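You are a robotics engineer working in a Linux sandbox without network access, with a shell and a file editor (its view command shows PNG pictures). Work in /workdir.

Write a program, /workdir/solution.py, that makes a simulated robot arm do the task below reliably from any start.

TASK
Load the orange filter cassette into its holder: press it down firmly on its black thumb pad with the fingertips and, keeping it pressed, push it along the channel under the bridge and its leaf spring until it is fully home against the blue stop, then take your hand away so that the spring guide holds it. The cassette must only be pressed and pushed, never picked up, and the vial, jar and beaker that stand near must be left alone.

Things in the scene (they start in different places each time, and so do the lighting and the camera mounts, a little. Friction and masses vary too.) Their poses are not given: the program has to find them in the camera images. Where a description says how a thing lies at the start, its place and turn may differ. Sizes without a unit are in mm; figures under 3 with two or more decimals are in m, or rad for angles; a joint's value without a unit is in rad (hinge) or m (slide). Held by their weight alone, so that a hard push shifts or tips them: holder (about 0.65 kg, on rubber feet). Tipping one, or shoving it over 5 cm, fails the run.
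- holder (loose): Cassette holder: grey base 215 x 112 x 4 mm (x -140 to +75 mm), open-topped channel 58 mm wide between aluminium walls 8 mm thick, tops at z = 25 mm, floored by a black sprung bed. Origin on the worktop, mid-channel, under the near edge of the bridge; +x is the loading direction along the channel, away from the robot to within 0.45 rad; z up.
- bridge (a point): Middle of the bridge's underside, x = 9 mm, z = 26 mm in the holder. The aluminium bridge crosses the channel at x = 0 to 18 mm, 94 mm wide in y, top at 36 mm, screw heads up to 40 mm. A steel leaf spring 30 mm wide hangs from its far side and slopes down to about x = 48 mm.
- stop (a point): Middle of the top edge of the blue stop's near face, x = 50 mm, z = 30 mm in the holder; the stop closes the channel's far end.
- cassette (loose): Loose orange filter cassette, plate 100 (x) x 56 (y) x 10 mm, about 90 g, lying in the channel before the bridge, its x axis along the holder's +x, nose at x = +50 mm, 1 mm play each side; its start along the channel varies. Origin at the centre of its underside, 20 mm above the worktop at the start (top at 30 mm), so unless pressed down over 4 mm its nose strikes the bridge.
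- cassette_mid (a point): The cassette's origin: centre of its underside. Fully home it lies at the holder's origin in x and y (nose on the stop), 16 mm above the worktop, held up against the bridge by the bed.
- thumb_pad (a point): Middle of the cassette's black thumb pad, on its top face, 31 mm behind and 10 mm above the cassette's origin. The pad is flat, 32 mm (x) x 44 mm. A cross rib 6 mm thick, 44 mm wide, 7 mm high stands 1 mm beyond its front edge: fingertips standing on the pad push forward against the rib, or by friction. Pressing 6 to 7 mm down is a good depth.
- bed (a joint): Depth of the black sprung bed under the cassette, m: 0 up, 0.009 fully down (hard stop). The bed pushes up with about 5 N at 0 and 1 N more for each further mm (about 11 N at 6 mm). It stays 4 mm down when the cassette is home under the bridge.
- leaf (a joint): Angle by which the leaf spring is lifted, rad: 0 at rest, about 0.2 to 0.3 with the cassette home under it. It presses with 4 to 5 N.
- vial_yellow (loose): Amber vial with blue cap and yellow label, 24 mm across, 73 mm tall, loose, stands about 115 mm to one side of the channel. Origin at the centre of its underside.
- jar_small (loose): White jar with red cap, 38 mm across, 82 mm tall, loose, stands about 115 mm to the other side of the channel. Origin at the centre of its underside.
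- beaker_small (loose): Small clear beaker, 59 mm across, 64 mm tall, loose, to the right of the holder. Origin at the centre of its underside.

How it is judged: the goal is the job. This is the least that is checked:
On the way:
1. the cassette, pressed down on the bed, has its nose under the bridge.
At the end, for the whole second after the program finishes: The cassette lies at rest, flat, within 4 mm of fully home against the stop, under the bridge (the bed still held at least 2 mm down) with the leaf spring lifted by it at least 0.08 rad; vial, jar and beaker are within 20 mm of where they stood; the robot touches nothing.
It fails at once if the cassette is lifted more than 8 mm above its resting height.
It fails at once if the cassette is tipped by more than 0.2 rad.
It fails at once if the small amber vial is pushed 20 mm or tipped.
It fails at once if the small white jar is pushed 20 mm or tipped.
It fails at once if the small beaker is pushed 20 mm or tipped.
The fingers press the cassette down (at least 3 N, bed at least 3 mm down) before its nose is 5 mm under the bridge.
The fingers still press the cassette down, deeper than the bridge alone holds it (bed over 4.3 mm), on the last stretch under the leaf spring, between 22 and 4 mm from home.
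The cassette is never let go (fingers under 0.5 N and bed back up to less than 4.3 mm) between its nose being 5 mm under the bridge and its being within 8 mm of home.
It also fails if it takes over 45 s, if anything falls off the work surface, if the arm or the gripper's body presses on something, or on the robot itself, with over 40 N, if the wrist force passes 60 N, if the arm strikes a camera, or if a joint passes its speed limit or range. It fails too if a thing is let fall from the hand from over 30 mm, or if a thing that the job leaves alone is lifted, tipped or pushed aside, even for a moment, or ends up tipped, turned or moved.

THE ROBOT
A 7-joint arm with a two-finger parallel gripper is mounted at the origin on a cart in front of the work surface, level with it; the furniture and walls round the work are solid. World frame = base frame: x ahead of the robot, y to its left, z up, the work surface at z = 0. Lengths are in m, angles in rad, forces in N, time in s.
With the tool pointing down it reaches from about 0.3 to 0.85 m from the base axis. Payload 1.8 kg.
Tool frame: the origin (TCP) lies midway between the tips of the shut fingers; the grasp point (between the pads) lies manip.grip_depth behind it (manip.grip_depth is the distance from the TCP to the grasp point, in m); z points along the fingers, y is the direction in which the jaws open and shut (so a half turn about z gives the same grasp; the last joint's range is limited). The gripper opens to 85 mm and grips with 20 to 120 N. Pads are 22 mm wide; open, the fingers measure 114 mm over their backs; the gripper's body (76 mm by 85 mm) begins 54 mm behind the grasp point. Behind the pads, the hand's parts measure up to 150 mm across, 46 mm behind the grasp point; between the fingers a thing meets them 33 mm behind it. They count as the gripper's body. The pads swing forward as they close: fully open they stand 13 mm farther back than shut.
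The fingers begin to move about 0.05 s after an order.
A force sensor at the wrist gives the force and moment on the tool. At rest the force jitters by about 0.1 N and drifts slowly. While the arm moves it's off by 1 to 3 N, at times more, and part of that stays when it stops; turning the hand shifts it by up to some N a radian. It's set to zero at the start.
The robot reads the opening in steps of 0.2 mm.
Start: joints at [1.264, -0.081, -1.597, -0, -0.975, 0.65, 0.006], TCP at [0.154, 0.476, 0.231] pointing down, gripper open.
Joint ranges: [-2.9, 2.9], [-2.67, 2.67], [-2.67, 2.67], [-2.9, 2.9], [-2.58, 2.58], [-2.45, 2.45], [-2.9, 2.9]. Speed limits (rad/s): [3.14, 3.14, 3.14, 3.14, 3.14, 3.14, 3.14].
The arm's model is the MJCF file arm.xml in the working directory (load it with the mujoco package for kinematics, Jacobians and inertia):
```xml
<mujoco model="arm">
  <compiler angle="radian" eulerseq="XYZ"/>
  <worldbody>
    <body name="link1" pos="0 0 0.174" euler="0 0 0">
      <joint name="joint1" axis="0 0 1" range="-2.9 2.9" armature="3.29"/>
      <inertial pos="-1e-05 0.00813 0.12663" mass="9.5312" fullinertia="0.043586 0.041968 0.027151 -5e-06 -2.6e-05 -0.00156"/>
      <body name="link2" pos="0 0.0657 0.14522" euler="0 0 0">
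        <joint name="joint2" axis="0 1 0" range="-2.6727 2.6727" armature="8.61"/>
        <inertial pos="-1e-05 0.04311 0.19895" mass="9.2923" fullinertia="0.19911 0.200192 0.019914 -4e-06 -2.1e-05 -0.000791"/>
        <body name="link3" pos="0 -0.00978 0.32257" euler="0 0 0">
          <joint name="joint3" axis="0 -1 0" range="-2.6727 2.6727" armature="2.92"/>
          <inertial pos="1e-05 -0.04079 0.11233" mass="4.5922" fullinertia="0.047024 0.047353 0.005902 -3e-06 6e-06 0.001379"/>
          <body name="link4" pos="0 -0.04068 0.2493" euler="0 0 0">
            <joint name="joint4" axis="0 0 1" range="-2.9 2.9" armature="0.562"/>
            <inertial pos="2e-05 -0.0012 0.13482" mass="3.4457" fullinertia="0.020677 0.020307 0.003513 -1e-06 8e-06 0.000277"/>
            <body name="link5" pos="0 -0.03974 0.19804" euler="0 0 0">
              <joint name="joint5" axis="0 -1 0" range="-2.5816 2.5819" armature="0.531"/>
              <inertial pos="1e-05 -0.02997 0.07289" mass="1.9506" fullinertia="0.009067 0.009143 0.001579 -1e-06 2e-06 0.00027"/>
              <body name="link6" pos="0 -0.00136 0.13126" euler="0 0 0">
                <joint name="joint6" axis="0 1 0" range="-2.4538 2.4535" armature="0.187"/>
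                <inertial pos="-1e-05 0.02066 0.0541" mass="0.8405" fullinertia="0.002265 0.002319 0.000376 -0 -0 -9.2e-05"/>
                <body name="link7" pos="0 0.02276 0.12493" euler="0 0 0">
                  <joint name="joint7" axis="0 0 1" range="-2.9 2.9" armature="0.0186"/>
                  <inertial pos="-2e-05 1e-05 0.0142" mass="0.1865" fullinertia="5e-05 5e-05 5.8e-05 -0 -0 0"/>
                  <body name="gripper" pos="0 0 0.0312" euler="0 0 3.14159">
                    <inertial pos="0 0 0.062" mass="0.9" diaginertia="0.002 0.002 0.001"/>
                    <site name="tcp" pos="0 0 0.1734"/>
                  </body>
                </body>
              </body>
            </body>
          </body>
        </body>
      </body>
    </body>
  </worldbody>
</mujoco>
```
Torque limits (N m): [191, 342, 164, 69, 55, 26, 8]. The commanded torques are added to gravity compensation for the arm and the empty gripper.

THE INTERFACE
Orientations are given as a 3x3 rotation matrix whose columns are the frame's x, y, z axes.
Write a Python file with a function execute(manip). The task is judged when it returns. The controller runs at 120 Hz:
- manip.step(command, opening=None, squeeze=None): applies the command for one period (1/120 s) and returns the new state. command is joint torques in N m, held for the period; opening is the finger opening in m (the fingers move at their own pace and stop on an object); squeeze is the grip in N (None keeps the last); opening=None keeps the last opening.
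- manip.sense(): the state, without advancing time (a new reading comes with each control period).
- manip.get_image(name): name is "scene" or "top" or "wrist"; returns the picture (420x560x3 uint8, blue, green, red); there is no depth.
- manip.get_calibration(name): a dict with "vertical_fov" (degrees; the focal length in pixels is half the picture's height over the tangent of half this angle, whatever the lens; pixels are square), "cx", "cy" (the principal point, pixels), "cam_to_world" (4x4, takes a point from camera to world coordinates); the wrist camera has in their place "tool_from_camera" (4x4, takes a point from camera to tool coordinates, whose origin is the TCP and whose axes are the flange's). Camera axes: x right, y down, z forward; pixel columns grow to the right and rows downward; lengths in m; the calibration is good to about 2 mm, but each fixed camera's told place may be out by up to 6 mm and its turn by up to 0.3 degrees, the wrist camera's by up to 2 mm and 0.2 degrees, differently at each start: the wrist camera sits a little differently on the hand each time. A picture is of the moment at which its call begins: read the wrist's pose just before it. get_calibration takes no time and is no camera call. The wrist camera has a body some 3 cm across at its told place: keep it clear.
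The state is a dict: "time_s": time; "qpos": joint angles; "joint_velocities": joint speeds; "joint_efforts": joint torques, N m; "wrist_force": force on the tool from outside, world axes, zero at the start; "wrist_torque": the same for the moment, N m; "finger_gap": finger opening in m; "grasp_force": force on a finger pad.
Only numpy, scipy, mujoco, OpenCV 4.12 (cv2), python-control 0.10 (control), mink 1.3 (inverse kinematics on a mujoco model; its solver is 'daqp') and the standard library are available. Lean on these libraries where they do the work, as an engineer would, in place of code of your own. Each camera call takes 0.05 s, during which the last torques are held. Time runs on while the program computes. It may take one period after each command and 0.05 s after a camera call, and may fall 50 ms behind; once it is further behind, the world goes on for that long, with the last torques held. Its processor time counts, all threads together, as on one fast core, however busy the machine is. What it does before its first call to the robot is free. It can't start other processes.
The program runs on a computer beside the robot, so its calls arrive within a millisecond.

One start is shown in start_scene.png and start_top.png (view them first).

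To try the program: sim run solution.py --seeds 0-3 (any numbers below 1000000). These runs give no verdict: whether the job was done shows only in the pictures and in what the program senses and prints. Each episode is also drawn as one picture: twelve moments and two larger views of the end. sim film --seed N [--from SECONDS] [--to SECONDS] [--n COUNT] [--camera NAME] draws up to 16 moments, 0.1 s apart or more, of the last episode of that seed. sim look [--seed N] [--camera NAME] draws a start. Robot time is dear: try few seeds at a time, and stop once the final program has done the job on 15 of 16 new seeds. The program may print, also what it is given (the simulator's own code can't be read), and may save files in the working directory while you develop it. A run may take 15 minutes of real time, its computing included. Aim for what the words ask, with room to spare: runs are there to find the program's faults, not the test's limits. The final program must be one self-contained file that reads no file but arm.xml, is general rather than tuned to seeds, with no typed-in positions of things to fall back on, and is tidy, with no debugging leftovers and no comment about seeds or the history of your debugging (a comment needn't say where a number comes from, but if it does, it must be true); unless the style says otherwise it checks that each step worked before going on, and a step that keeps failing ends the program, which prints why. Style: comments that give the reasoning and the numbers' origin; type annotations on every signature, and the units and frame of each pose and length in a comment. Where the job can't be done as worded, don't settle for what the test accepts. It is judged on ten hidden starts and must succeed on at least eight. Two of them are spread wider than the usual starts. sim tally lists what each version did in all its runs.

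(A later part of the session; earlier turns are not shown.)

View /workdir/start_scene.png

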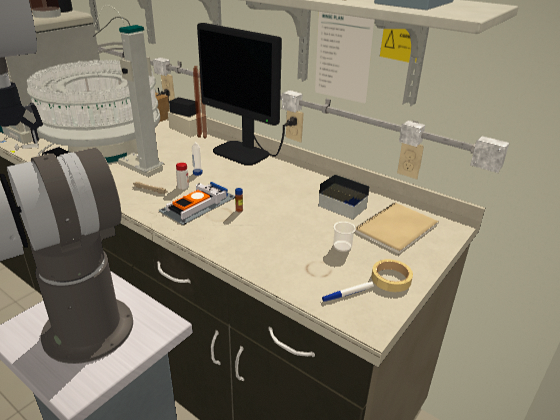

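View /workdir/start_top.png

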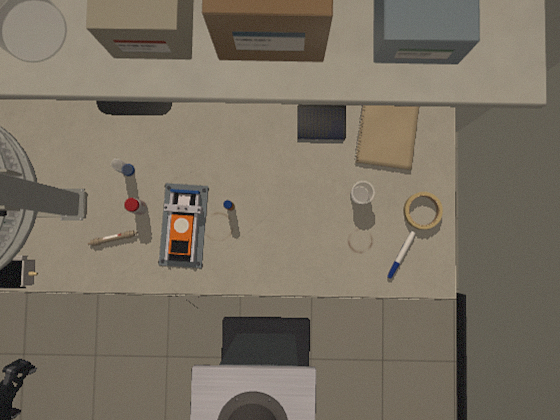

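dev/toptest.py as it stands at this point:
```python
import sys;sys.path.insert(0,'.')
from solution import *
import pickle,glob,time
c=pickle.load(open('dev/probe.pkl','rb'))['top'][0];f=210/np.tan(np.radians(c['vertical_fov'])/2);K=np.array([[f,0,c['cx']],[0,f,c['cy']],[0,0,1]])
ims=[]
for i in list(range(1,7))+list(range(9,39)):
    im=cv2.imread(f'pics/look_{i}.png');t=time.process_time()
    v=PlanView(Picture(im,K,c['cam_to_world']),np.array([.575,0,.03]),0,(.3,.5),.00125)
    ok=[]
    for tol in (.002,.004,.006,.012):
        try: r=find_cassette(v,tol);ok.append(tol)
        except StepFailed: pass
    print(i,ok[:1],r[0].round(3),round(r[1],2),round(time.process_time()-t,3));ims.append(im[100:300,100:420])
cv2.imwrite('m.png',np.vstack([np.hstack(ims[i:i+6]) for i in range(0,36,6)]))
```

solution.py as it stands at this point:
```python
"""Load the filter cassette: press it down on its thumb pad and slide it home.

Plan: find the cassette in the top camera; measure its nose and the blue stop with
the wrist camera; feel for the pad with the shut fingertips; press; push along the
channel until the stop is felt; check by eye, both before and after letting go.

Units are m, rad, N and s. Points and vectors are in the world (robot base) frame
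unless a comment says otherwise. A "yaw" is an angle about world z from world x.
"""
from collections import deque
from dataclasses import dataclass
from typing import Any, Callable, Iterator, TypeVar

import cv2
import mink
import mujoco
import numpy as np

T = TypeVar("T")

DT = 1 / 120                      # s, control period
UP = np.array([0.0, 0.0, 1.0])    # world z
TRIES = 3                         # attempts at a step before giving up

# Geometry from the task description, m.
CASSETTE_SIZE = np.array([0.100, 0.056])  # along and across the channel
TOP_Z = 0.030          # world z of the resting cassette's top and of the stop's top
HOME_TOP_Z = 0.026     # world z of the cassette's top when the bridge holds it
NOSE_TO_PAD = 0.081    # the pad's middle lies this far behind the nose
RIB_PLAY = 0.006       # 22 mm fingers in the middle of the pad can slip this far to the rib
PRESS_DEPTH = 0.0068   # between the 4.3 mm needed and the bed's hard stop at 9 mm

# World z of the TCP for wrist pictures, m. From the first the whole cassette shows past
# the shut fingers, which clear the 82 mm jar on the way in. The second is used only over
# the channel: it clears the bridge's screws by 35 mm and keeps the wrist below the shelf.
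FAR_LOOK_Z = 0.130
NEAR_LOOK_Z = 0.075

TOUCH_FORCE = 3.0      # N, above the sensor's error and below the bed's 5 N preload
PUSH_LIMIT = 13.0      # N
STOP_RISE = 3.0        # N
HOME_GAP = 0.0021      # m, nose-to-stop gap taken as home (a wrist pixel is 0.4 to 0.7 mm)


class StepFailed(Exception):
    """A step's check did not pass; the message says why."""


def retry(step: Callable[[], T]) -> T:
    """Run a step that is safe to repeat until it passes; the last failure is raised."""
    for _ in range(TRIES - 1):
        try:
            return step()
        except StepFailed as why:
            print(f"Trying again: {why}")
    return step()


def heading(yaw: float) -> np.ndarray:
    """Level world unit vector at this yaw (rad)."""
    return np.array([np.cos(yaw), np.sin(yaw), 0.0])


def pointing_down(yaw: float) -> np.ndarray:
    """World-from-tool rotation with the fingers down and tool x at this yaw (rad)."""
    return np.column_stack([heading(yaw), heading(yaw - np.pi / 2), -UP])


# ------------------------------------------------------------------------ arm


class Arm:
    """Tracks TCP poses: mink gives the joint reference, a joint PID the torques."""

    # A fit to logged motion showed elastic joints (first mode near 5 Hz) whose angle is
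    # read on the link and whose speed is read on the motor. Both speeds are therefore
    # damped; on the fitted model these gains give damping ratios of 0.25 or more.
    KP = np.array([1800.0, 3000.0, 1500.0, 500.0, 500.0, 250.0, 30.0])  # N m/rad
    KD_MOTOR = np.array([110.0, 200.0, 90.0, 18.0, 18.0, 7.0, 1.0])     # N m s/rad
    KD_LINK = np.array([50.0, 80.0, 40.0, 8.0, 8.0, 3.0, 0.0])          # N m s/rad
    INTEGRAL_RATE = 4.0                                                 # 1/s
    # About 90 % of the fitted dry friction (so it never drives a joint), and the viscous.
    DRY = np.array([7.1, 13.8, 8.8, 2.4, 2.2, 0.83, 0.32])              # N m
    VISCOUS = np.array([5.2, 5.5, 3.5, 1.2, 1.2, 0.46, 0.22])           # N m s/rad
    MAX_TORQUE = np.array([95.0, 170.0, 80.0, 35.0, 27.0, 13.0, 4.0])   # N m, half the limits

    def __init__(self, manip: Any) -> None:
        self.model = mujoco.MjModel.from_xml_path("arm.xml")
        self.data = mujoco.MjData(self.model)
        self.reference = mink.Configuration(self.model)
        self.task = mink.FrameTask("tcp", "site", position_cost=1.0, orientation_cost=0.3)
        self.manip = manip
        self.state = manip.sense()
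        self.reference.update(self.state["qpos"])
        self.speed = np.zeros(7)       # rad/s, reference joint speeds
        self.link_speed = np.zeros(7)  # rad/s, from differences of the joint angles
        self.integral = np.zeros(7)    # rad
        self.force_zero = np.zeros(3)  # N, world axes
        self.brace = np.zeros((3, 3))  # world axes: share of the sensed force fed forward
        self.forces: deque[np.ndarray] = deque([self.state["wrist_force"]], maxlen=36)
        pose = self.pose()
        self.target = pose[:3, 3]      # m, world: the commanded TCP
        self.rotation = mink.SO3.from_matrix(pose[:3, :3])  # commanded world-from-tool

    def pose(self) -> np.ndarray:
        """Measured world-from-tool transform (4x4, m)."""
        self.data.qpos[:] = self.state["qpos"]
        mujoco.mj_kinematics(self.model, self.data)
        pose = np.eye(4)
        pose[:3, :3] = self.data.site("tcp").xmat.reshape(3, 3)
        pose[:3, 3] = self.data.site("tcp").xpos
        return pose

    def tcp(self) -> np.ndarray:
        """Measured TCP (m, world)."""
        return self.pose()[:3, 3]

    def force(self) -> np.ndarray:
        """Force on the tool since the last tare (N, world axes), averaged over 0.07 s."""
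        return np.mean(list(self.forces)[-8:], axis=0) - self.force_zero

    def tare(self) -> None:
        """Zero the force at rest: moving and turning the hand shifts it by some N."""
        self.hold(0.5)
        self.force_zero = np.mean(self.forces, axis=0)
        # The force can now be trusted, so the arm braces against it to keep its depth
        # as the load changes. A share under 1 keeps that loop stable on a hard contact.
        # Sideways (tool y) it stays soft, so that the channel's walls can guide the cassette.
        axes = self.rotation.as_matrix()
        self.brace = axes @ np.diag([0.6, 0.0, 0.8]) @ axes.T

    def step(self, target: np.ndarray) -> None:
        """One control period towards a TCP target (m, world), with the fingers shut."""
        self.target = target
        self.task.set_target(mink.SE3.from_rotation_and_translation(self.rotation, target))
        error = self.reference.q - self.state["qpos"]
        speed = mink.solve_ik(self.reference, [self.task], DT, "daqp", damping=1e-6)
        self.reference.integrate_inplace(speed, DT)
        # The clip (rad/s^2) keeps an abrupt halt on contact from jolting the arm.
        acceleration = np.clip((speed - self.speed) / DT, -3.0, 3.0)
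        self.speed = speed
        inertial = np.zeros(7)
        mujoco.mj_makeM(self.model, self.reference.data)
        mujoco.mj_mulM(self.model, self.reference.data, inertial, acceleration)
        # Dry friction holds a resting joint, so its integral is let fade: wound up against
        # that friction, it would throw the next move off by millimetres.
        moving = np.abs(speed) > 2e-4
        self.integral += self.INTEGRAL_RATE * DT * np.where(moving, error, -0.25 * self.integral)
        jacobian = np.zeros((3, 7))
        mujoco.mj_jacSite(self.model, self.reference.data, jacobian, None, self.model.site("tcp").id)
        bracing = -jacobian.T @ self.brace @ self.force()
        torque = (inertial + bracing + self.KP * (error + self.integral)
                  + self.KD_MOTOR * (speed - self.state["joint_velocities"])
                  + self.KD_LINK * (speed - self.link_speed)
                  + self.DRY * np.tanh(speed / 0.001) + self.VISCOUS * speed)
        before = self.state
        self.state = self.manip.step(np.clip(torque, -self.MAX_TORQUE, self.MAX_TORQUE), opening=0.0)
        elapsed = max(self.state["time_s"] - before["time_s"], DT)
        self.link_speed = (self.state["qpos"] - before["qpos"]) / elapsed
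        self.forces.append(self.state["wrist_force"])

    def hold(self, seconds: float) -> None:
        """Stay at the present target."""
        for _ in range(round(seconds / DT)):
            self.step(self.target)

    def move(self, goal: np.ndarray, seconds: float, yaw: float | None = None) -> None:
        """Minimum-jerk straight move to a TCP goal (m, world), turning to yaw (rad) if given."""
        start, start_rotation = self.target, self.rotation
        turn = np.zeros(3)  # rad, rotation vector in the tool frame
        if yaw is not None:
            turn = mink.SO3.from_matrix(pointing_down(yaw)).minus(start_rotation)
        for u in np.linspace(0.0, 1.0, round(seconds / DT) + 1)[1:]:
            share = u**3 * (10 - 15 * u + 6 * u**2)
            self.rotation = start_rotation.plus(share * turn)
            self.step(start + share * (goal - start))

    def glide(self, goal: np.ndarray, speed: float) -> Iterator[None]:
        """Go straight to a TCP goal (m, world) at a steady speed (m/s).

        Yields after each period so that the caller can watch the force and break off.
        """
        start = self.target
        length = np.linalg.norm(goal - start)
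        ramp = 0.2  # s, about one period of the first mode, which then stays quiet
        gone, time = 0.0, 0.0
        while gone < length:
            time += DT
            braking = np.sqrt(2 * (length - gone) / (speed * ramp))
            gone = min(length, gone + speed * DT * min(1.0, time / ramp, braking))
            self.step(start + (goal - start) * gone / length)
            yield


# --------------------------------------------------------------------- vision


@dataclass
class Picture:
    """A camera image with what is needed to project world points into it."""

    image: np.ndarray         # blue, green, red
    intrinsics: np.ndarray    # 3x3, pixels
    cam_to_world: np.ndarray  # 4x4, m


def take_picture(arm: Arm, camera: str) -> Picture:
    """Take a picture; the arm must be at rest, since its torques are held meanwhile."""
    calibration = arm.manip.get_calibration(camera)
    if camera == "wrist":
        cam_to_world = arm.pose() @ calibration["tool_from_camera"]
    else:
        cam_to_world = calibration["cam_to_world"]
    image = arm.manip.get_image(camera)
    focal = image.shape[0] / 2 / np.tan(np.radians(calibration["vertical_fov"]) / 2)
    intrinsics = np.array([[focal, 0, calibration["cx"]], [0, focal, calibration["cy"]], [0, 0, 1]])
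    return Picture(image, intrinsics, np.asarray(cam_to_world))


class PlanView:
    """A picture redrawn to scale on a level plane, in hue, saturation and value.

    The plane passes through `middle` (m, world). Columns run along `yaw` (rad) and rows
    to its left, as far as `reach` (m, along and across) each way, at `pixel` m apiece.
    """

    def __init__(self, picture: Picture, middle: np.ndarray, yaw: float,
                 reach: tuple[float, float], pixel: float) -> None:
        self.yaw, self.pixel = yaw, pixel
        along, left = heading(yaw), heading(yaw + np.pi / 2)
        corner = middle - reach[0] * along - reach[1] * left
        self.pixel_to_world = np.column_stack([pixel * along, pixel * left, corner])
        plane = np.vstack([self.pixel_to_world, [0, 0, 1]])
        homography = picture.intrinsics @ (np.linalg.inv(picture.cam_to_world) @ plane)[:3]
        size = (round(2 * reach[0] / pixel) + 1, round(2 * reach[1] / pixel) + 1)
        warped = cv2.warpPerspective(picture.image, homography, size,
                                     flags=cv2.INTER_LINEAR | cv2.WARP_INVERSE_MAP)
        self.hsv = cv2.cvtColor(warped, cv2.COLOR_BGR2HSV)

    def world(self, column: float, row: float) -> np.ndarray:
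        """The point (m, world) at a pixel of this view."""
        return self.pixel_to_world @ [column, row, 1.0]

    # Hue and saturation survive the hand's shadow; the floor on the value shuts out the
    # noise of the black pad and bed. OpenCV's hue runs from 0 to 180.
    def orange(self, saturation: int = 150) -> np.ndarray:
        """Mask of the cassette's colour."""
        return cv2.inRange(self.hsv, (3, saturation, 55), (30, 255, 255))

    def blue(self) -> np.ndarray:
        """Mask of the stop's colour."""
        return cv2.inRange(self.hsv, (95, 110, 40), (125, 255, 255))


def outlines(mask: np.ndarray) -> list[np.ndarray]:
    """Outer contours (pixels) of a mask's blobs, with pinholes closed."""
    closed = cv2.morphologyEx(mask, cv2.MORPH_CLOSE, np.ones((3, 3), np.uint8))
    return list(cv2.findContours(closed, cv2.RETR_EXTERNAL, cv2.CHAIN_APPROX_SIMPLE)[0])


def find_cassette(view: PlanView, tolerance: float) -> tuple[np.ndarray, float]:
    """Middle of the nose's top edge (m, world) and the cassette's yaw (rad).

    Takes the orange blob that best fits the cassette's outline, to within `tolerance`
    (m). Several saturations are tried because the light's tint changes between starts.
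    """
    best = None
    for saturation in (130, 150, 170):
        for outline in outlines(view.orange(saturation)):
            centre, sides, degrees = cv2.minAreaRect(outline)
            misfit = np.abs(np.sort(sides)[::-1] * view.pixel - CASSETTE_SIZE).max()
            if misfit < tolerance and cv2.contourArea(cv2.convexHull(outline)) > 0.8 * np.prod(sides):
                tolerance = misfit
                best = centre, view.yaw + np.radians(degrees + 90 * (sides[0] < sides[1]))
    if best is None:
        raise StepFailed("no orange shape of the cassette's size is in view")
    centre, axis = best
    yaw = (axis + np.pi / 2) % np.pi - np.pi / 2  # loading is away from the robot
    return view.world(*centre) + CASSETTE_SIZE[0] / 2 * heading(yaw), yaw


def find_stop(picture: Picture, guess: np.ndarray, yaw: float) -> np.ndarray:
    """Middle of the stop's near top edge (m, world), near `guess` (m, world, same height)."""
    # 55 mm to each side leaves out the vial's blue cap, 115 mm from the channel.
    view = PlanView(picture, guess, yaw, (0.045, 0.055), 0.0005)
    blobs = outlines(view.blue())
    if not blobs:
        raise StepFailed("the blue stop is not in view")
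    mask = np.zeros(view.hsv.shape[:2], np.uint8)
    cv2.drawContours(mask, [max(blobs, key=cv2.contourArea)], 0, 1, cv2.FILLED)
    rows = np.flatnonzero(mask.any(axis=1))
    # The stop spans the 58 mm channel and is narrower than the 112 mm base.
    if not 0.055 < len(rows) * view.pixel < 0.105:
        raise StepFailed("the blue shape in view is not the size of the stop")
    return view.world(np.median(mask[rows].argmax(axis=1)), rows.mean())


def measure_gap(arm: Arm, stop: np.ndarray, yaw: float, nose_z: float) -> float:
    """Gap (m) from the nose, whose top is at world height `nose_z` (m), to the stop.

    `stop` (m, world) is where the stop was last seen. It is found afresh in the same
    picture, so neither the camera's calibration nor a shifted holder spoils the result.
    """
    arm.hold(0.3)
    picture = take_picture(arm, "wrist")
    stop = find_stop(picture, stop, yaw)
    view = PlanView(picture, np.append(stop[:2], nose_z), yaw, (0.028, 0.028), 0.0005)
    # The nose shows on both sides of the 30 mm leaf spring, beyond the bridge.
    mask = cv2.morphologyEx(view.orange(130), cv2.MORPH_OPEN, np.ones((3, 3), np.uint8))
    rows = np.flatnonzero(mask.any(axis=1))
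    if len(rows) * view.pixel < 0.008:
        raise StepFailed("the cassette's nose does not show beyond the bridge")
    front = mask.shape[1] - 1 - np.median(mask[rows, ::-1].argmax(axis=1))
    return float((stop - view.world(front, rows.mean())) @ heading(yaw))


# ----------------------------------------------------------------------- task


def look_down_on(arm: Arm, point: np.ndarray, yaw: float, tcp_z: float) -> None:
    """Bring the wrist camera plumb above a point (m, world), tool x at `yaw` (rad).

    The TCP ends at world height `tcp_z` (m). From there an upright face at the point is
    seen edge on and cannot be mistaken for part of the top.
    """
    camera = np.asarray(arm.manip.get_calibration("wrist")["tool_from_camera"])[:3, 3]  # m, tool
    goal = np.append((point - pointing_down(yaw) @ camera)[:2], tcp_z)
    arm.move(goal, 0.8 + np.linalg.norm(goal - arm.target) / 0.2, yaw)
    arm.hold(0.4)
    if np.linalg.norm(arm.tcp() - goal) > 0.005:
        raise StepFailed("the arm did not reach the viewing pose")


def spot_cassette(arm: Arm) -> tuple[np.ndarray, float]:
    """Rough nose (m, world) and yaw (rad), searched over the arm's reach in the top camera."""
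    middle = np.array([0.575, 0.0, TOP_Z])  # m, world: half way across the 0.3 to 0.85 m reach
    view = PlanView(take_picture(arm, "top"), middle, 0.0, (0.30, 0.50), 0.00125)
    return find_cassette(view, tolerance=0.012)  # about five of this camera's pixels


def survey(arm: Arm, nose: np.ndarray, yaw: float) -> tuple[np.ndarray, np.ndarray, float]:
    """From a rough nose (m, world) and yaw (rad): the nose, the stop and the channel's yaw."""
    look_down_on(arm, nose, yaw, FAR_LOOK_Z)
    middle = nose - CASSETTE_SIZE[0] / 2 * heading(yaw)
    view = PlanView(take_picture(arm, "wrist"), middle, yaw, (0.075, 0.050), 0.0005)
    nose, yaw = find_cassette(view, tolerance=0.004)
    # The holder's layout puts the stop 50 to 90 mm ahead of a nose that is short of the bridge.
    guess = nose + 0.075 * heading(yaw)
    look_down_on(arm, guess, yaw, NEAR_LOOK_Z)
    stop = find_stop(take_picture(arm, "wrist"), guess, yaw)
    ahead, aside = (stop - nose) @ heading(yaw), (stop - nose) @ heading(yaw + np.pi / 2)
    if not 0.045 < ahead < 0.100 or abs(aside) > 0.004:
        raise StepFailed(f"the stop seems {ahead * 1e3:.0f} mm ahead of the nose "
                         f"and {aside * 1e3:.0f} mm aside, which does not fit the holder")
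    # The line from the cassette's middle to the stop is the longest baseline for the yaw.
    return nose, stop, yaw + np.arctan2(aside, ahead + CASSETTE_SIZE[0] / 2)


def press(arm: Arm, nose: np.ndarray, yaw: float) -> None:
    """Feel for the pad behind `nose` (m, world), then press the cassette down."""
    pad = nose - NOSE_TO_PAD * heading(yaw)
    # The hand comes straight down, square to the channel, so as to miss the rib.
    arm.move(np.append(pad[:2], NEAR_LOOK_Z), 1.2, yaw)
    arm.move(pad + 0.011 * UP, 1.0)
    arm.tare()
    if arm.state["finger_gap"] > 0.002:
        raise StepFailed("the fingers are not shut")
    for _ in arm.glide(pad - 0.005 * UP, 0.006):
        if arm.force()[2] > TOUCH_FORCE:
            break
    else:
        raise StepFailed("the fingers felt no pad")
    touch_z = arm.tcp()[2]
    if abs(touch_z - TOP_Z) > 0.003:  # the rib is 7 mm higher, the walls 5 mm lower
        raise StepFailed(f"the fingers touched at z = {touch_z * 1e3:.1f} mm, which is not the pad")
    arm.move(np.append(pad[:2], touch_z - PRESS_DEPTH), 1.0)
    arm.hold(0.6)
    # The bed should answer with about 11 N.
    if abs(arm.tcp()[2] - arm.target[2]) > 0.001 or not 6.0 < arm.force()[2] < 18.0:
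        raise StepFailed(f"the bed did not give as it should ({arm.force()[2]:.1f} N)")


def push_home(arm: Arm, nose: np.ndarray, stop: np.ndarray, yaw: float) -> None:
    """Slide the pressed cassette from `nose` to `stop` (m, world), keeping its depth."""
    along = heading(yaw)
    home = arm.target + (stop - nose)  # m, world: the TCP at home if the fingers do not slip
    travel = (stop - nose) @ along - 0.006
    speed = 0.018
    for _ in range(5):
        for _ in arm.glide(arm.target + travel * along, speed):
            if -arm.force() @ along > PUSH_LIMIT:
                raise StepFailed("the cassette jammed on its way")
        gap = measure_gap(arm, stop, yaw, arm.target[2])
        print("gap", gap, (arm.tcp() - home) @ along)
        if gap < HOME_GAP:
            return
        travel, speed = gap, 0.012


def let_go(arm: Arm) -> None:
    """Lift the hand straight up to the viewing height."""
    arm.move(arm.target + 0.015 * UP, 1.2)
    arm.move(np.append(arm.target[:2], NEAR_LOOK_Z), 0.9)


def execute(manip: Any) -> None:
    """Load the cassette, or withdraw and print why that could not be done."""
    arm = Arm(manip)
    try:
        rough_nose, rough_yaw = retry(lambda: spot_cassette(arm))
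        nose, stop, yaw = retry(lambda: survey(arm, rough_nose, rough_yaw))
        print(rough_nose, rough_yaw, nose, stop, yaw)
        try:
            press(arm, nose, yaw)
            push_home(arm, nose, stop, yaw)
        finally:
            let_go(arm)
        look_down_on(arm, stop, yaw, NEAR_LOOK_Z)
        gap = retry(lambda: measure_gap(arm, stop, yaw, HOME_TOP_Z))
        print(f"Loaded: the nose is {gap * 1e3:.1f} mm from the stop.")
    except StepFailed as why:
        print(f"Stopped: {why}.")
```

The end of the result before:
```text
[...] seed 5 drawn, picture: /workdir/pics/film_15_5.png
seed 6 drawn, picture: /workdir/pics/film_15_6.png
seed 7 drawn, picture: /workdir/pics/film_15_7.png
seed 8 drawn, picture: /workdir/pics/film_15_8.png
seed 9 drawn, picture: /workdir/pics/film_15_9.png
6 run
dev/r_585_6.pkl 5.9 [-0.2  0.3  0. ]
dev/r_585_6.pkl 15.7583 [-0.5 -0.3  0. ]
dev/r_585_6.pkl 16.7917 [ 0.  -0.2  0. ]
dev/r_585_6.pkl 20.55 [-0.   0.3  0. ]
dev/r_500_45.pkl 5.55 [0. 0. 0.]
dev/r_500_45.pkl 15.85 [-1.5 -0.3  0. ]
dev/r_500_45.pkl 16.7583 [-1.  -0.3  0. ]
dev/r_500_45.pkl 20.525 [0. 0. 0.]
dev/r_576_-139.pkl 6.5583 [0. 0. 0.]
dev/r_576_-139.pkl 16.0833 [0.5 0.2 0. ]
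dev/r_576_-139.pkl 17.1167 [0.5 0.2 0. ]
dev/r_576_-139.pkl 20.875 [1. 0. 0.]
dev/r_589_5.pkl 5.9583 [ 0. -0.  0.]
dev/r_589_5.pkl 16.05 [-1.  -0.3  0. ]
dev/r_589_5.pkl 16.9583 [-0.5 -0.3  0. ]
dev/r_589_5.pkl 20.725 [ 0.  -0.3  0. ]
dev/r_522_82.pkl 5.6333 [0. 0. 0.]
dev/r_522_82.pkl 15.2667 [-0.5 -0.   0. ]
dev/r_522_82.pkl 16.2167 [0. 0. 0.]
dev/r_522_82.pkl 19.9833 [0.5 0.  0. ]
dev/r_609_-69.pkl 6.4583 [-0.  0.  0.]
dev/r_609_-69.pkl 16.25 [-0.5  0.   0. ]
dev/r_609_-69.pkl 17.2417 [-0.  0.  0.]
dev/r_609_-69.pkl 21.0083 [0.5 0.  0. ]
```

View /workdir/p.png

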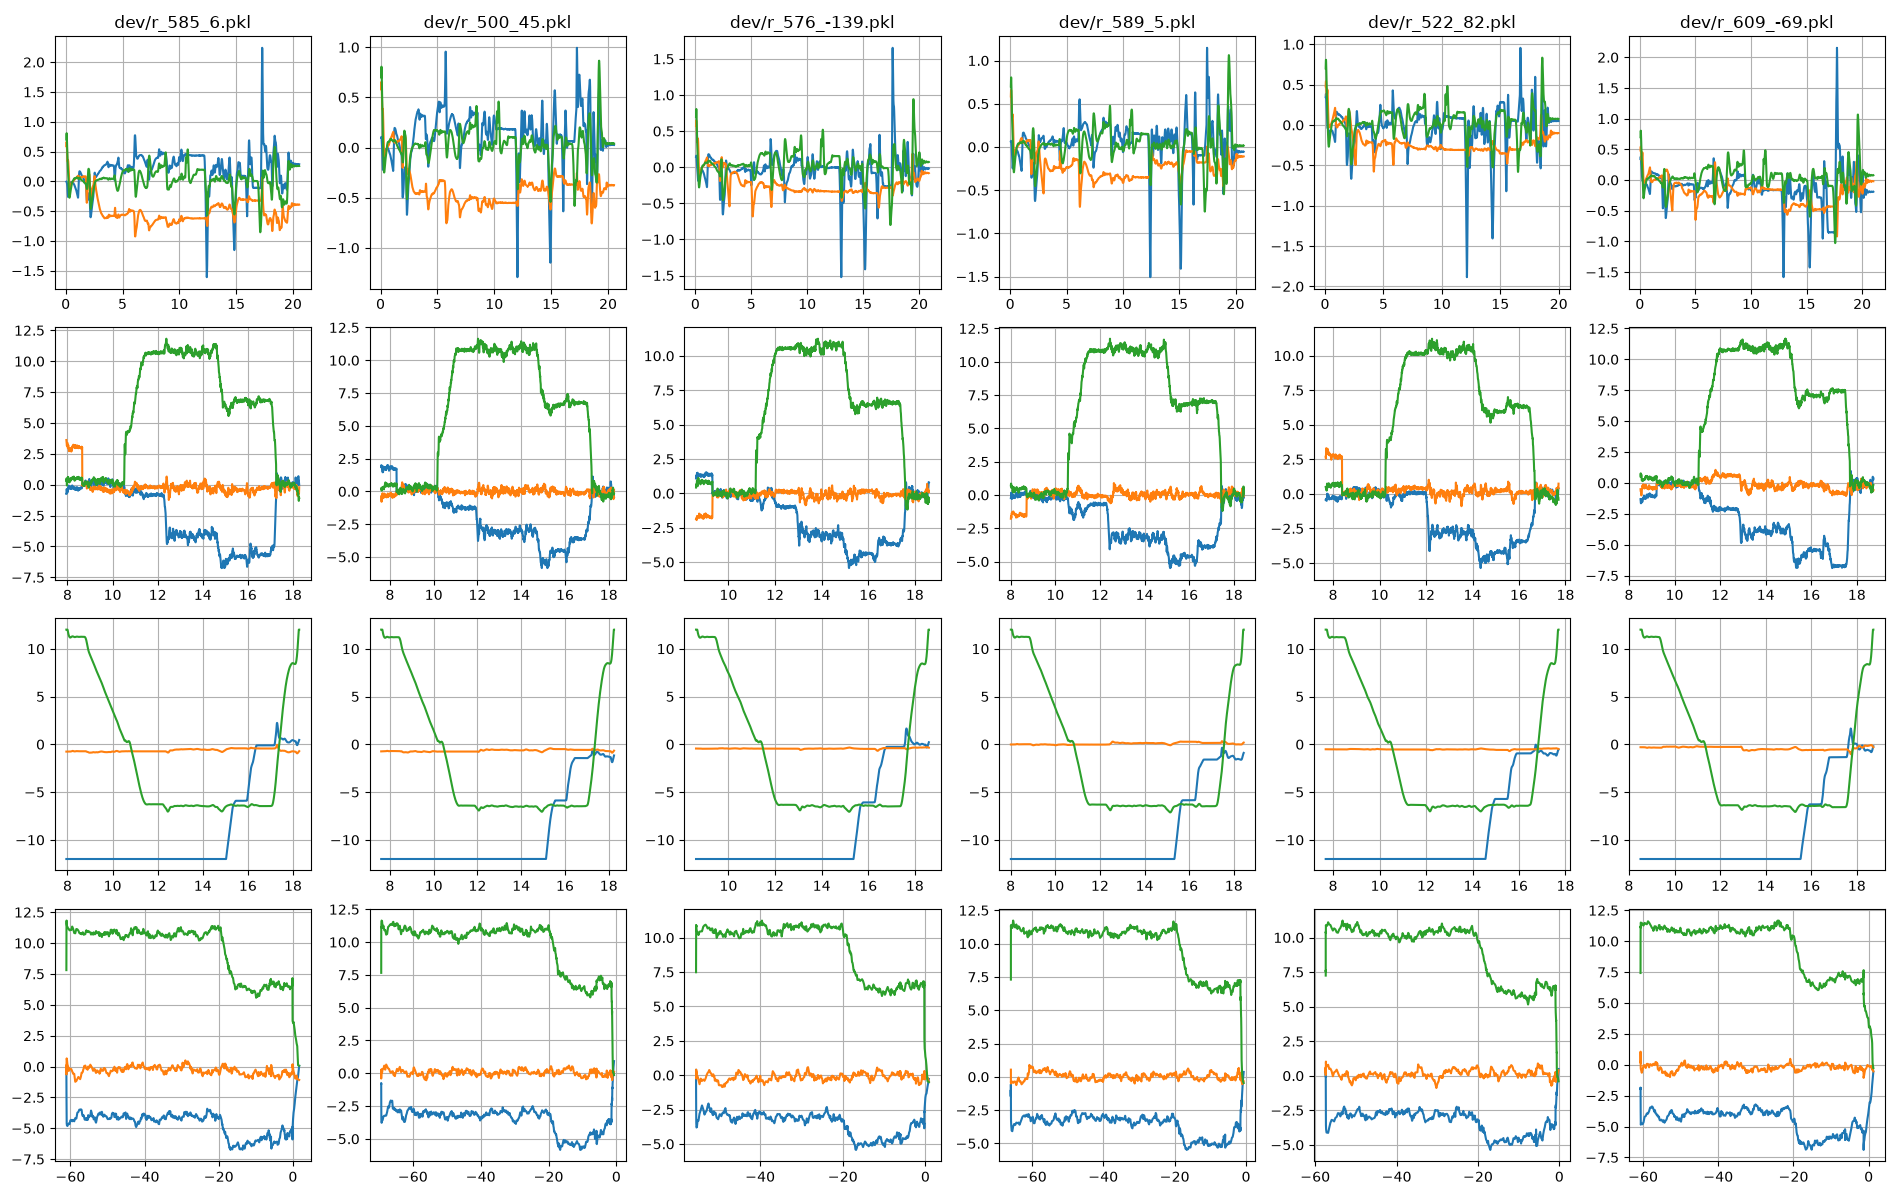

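```bash
cd /workdir; cat > dev/edge.py <<'E'
import sys;sys.path.insert(0,'.')
from solution import *
import pickle,glob,matplotlib; matplotlib.use('Agg'); import matplotlib.pyplot as P
fs=sorted(glob.glob('dev/r_*.pkl'));f,a=P.subplots(3,len(fs),figsize=(20,8))
for i,fn in enumerate(fs):
    L,pics,(nose,stop,yaw)=pickle.load(open(fn,'rb'));o=[]
    for j,p in enumerate([pics[3],pics[-2],pics[-1]]):
        pic=Picture(*p[1:]);s=find_stop(pic,stop,yaw)
        v=PlanView(pic,s,yaw,(.008,.026),.0001);b=cv2.cvtColor(v.hsv,cv2.COLOR_HSV2BGR).astype(float)
        pr=np.vstack([b[:70],b[-70:]]).mean(0);x=np.arange(len(pr))*.1-8
        for c,k in zip('bgr',pr.T): a[j,i].plot(x,k,c)
        a[j,i].grid();g=np.gradient(cv2.GaussianBlur(pr,(1,0),sigmaX=1,sigmaY=3),axis=0)
        o.append((x[g[:,2].argmin()].round(1),x[g[:,0].argmax()].round(1)))
    a[0,i].set_title(fn[4:]);print(fn,np.array(o).ravel())
P.tight_layout();P.savefig('p.png')
E
python dev/edge.py
```

View /workdir/p.png

```text
dev/r_500_45.pkl [-5.1  1.4 -1.1  0.9 -1.3 -0.1]
dev/r_522_82.pkl [-5.4  0.6 -1.1  0.1 -0.9 -0.4]
dev/r_547_-82.pkl [-4.7  1.1 -0.6  0.6 -0.8 -0.5]
dev/r_576_-139.pkl [-6.3  0.3 -0.5  0.2 -0.7 -0.4]
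dev/r_585_6.pkl [-6.2  0.1 -1.  -0.3 -0.6 -0.2]
dev/r_589_5.pkl [-4.7  1.4 -0.9  0.9 -0.8  0.1]
dev/r_609_-69.pkl [-5.6  0.1 -1.4 -0.5 -1.4 -0.9]
dev/r_609_130.pkl [-6.  -0.3 -1.9 -1.2 -1.3 -0.8]
dev/r_611_-26.pkl [-0.7 -0.1 -0.7 -0.1 -1.2 -0.7]
dev/r_637_12.pkl [-5.1  1.4 -1.1  0.4 -0.8 -0.1]
```

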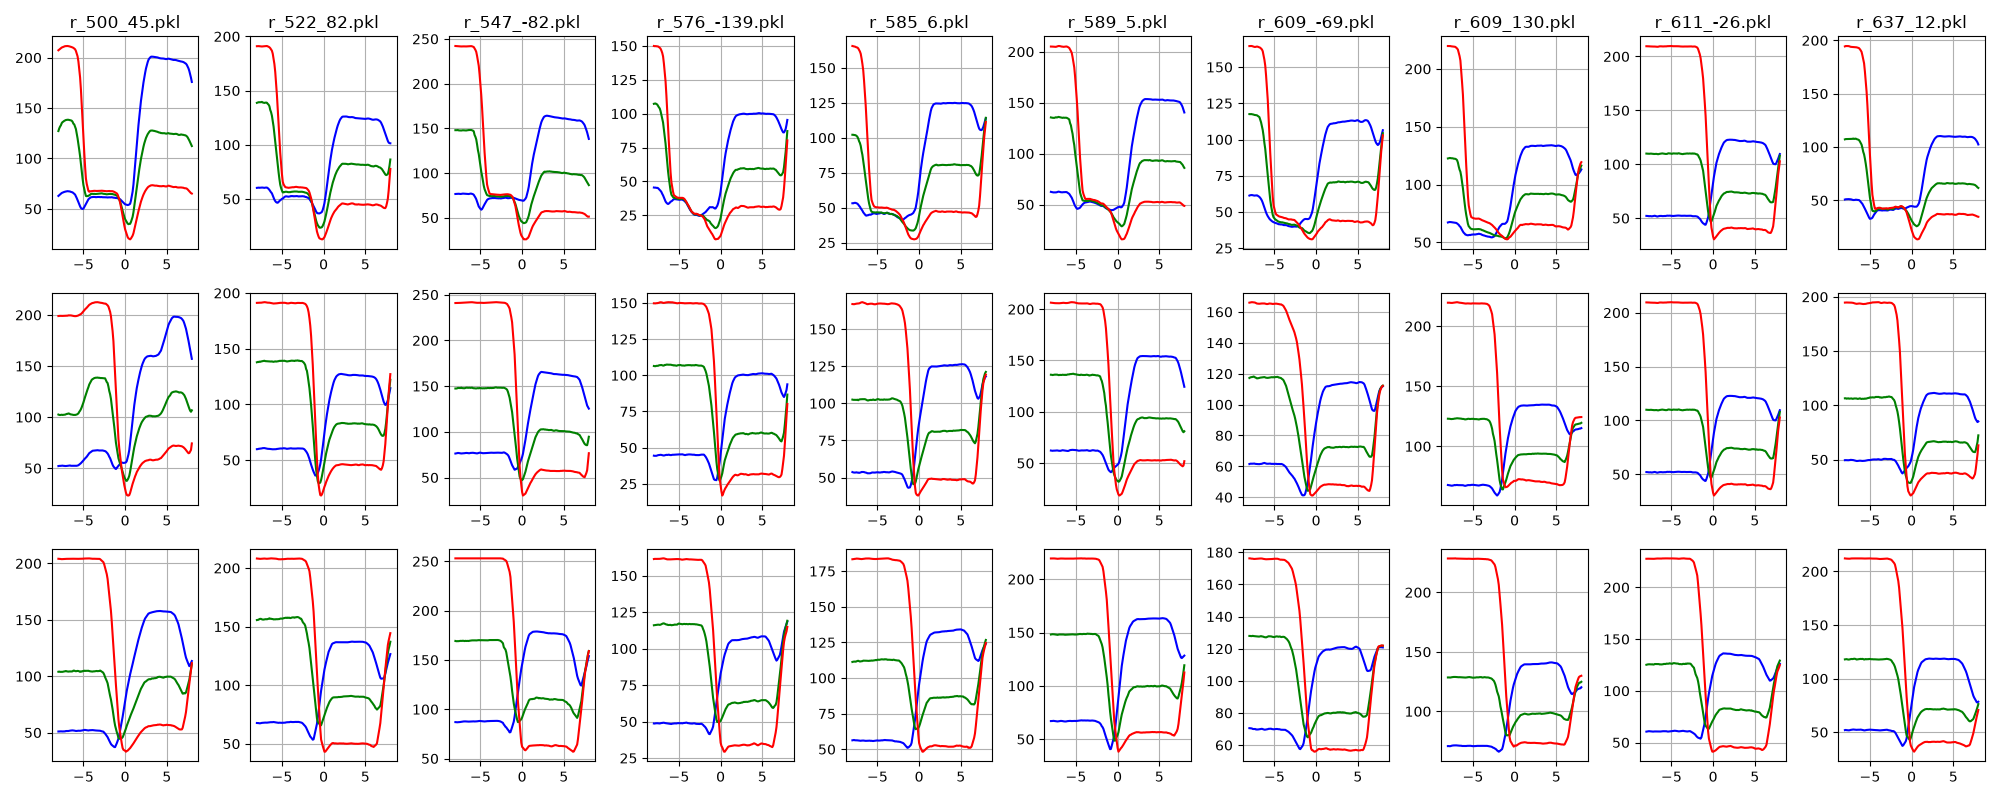

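```bash
cd /workdir; python - <<'E'
s=open('solution.py').read()
def R(a,b):
    global s
    assert a in s,a
    s=s.replace(a,b)
def B(a,b,new):
    global s
    i=s.index(a); j=s.index(b,i) if b else len(s); s=s[:i]+new+s[j:]
B('Plan: find','Units are','''Plan: find the cassette in the top camera; measure its nose and the blue stop with
the wrist camera; feel for the pad with the shut fingertips; press; push along the
channel at that depth; close the last millimetres by eye; let go and check again.
The stop is found by eye, not by force, because the holder starts to slide on the
worktop at 5 to 7 N, hardly more than it takes to get under the leaf spring.

''')
B('RIB_PLAY','PRESS_DEPTH','')
R("PRESS_DEPTH = 0.0068   # between the 4.3 mm needed and the bed's hard stop at 9 mm\n",
"PRESS_DEPTH = 0.0068   # between the 4.3 mm needed and the bed's hard stop at 9 mm\nMIN_DEPTH = 0.005      # shallower than this, the press counts as lost\n")
B('PUSH_LIMIT =','\n\nclass StepFailed','''PUSH_LIMIT = 13.0      # N, twice the most that pushing was seen to need
LOOK_GAP = 0.006       # m, the push pauses this far from home to look; three times its error
SEATING = 0.0005       # m, pushed beyond the measured gap so that the nose really touches
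HOME_GAP = 0.0015      # m, largest gap taken as home; blur makes contact read up to 0.7 mm
MAX_SHOVE = 0.025      # m, half of the distance that the holder may be shoved
''')
R("A picture redrawn to scale on a level plane, in hue, saturation and value.","A picture redrawn to scale on a level plane.")
B('        warped = cv2','    def world','''        self.image = cv2.warpPerspective(picture.image, homography, size,
                                         flags=cv2.INTER_LINEAR | cv2.WARP_INVERSE_MAP)

''')
B('    # Hue and saturation survive','\n\ndef outlines','''    def orange(self, saturation: int) -> np.ndarray:
        """Mask of the cassette's colour, at least this saturated (0 to 255)."""
        # Hue (0 to 180 in OpenCV) and saturation survive the hand's shadow; the floor on
        # the value shuts out the noise of the black pad and bed.
        hsv = cv2.cvtColor(self.image, cv2.COLOR_BGR2HSV)
        return cv2.inRange(hsv, (3, saturation, 45), (30, 255, 255))

    def blue(self) -> np.ndarray:
        """Mask of the bluest part of the view, whatever the tint of the light."""
        blue, _, red = cv2.split(cv2.blur(self.image, (3, 3)).astype(np.float32))
        blueness = (blue - red) / (blue + red + 30)  # the 30 quiets the noise in black
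        # Half way from the background to the stop, which fills over 2 % of the view.
        background, stop = np.percentile(blueness, [50, 98])
        return (blueness > max((background + stop) / 2, background + 0.08)).astype(np.uint8)
''')
R("(130, 150, 170)","(110, 130, 150, 170)")
R("view.hsv.shape","view.image.shape")
B('def measure_gap','# -------------------------------------------------------------------'+'---- task','''def sharpen_edge(picture: Picture, point: np.ndarray, yaw: float,
                 weights: tuple[int, int, int]) -> np.ndarray:
    """Move a point (m, world), on an edge across the channel, exactly on to that edge.

    The edge is where the weighted sum of blue, green and red rises most steeply along
    `yaw` (rad), within 3 mm. Unlike a colour threshold, this is not shifted by blur.
    """
    view = PlanView(picture, point, yaw, (0.003, 0.026), 0.0001)
    strips = np.vstack([view.image[:70], view.image[-70:]])  # 7 mm each side, clear of the leaf
    slope = gaussian_filter1d(strips.mean(axis=0) @ weights, 3, order=1, mode="nearest")
    return view.world(slope.argmax(), (len(view.image) - 1) / 2)


def measure_gap(picture: Picture, stop: np.ndarray, yaw: float, nose_z: float) -> float:
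    """Gap (m) along `yaw` (rad) from the nose, its top at world z `nose_z` (m), to the stop.

    `stop` (m, world) is where the stop was first seen. It is found afresh in the same
    picture, so neither the camera's calibration nor a shifted holder spoils the result.
    """
    stop = find_stop(picture, stop, yaw)
    view = PlanView(picture, np.append(stop[:2], nose_z), yaw, (0.028, 0.028), 0.0005)
    # The nose shows on both sides of the 30 mm leaf spring, beyond the bridge.
    mask = cv2.morphologyEx(view.orange(110), cv2.MORPH_OPEN, np.ones((3, 3), np.uint8))
    rows = np.flatnonzero(mask.any(axis=1))
    if len(rows) * view.pixel < 0.008:
        raise StepFailed("the cassette's nose does not show beyond the bridge")
    front = mask.shape[1] - 1 - np.median(mask[rows, ::-1].argmax(axis=1))
    nose = sharpen_edge(picture, view.world(front, (len(mask) - 1) / 2), yaw, (0, 0, -1))
    return float((sharpen_edge(picture, stop, yaw, (1, 0, 0)) - nose) @ heading(yaw))


''')
R("import numpy as np\n","import numpy as np\nfrom scipy.ndimage import gaussian_filter1d\n")
R('''def press(arm: Arm, nose: np.ndarray, yaw: float) -> None:
    """Feel for the pad behind `nose` (m, world), then press the cassette down."""''','''def press(arm: Arm, nose: np.ndarray, yaw: float) -> float:
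    """Feel for the pad behind `nose` (m, world; yaw in rad) and press the cassette down.

    Returns the TCP's world z (m) at first touch, from which the depth is counted.
    """''')
R('''({arm.force()[2]:.1f} N)")
''','''({arm.force()[2]:.1f} N)")
    return touch_z
''')
B('def push_home',None,'''def push(arm: Arm, distance: float, speed: float, yaw: float, touch_z: float) -> None:
    """Push a distance (m) along `yaw` (rad) at a speed (m/s), keeping the cassette pressed.

    `touch_z` is the TCP's world z (m) on the unpressed pad.
    """
    for _ in arm.glide(arm.target + distance * heading(yaw), speed):
        if -arm.force() @ heading(yaw) > PUSH_LIMIT:
            raise StepFailed("the cassette jammed in the channel")
        # Under the leaf the fingers carry about 6 N; 1 N means they are off the pad.
        if touch_z - arm.tcp()[2] < MIN_DEPTH or arm.force()[2] < 1.0:
            raise StepFailed("the fingers lost their press on the cassette")


def look_at_gap(arm: Arm, stop: np.ndarray, yaw: float, nose_z: float) -> float:
    """Settle, then return the gap (m) in a wrist picture; arguments as for measure_gap."""
    arm.hold(0.3)
    return measure_gap(take_picture(arm, "wrist"), stop, yaw, nose_z)


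def push_home(arm: Arm, nose: np.ndarray, stop: np.ndarray, yaw: float, touch_z: float) -> None:
    """Slide the pressed cassette's `nose` to `stop` (m, world); the rest as for push."""
    pressed_z = TOP_Z - PRESS_DEPTH
    push(arm, (stop - nose) @ heading(yaw) - LOOK_GAP, 0.018, yaw, touch_z)
    gap = retry(lambda: look_at_gap(arm, stop, yaw, pressed_z))
    # More than one nudge is needed only if the fingers or the holder slip.
    beyond = -LOOK_GAP  # m, travel past the surveyed home: the most the holder can have moved
    for _ in range(TRIES):
        nudge = max(gap, 0.0) + SEATING
        beyond += nudge
        if beyond > MAX_SHOVE:
            break
        push(arm, nudge, 0.012, yaw, touch_z)
        gap = retry(lambda: look_at_gap(arm, stop, yaw, pressed_z))
        if gap < HOME_GAP:
            return
    raise StepFailed(f"the cassette will not go further than {gap * 1e3:.1f} mm from the stop")


def let_go(arm: Arm) -> None:
    """Lift the hand straight up, slowly at first so that the bed rises gently."""
    arm.move(arm.target + 0.015 * UP, 1.2)
    arm.move(np.append(arm.target[:2], NEAR_LOOK_Z), 0.9)


def find_and_press(arm: Arm, nose: np.ndarray, yaw: float) -> tuple[np.ndarray, np.ndarray, float, float]:
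    """Survey from a rough nose (m, world) and yaw (rad), then press; hand off on failure.

    Returns the nose and the stop (m, world), the yaw (rad) and the touch height (m, world z).
    """
    nose, stop, yaw = survey(arm, nose, yaw)
    try:
        return nose, stop, yaw, press(arm, nose, yaw)
    except StepFailed:
        let_go(arm)
        raise


def execute(manip: Any) -> None:
    """Load the cassette, or withdraw and print why that could not be done."""
    arm = Arm(manip)
    try:
        rough_nose, rough_yaw = retry(lambda: spot_cassette(arm))
        nose, stop, yaw, touch_z = retry(lambda: find_and_press(arm, rough_nose, rough_yaw))
        try:
            push_home(arm, nose, stop, yaw, touch_z)
        finally:
            let_go(arm)
        look_down_on(arm, stop, yaw, NEAR_LOOK_Z)
        gap = retry(lambda: look_at_gap(arm, stop, yaw, HOME_TOP_Z))
        if gap > HOME_GAP:
            raise StepFailed(f"once let go, the cassette lies {gap * 1e3:.1f} mm from the stop")
        print(f"Loaded: the nose reads {gap * 1e3:.1f} mm from the stop.")
    except StepFailed as why:
        print(f"Stopped: {why}.")
''')
R('''        """Zero the force at rest: moving and turning the hand shifts it by some N."""
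        self.hold(0.5)''','''        """Zero the force at rest (moving shifts it by some N) and start bracing against it."""
        self.hold(0.5)''')
R('''        # The force can now be trusted, so the arm braces against it to keep its depth
        # as the load changes. A share under 1 keeps that loop stable on a hard contact.
''','''        # Bracing keeps the depth as the load changes; shares under 1 keep that loop stable.
''')
open('solution.py','w').write(s)
E
sed -i 's/cv2.cvtColor(v.hsv,cv2.COLOR_HSV2BGR)/v.image/' dev/shift.py
cat > dev/stress.py <<'E'
import sys;sys.path.insert(0,'.')
from solution import *
import pickle,glob,time
rng=np.random.default_rng(0);np.set_printoptions(precision=1,suppress=True,linewidth=170)
for fn in sorted(glob.glob('dev/r_*.pkl')):
    L,pics,(nose,stop,yaw)=pickle.load(open(fn,'rb'));out=[];bad=[]
    for k in range(25):
        g=rng.uniform(.6,1.3)*rng.uniform(.87,1.13,3);h=rng.uniform(0,15)
        if k==0:g,h=1,0
        P=[Picture(np.clip(p[1]*g+h+(k>0)*rng.normal(0,2,p[1].shape),0,255).astype(np.uint8),*p[2:]) for p in pics]
        try:
            t=time.process_time()
            n0,y0=find_cassette(PlanView(P[0],np.array([.575,0,.03]),0,(.3,.5),.00125),.012)
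            n,y=find_cassette(PlanView(P[1],n0-.05*heading(y0),y0,(.075,.05),.0005),.004)
            s=find_stop(P[2],n+.075*heading(y),y);R=pointing_down(yaw)
            out.append(np.r_[((n-nose)@R)[:2],((s-stop)@R)[:2],y-yaw,measure_gap(P[3],stop,yaw,.0232),measure_gap(P[-2],stop,yaw,.0232),measure_gap(P[-1],stop,yaw,.026)]*1e3)
        except StepFailed as e: bad.append(str(e)[:22])
    out=np.array(out);print(fn[6:-4],out[0],'dev',abs(out-out[0]).max(0),bad,round(time.process_time()-t,3))
E
python dev/stress.py; python dev/toptest.py | awk '{print $2}' | sort | uniq -c
```

```text
500_45 [-0.   0.3 -0.   0.  -4.2  6.1  1.6  1.2] dev [0.3 0.5 0.4 0.3 7.6 0.1 0.1 0. ] [] 0.021
522_82 [-0.2 -0.  -0.2  0.2 -4.7  5.6  0.8  0.5] dev [0.3 0.4 0.4 0.4 8.7 0.  0.  0.1] [] 0.019
547_-82 [0.  0.  0.  0.2 2.1 5.3 0.8 0.3] dev [0.3 0.4 0.4 0.2 8.3 0.1 0.1 0.2] [] 0.02
576_-139 [-0.  -0.4 -0.   0.   3.4  6.2  0.3  0.2] dev [0.4 0.4 0.4 0.2 5.6 0.  0.  0.1] [] 0.019
585_6 [ 0.  -0.2 -0.5  0.2 -2.2  5.9  0.3  0.5] dev [0.3 0.3 0.4 0.2 4.5 0.1 0.1 0. ] [] 0.019
589_5 [0.  0.  0.  0.  6.5 5.6 1.3 1. ] dev [0.3 0.4 0.2 0.2 3.4 0.  0.  0.1] [] 0.02
609_-69 [-0.  -0.  -0.5 -0.  -2.3  5.2  0.4  0.6] dev [0.4 0.3 0.3 0.2 5.3 0.1 0.1 0.1] [] 0.018
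609_130 [ 0.   0.  -0.5  0.  -0.   5.2  0.3  0.3] dev [0.3 0.3 0.4 0.2 4.7 0.1 0.1 0.1] [] 0.02
611_-26 [ 0.   0.   0.   0.  -2.3  0.2  0.2  0.3] dev [0.3 0.3 0.3 0.2 5.8 0.1 0.1 0.1] [] 0.019
637_12 [ 0.2  0.  -0.3  0.2 -6.7  6.1  1.1  0.7] dev [0.3 0.5 0.2 0.1 8.1 0.  0.1 0. ] [] 0.019
     30 [0.002]
      6 [0.004]
```

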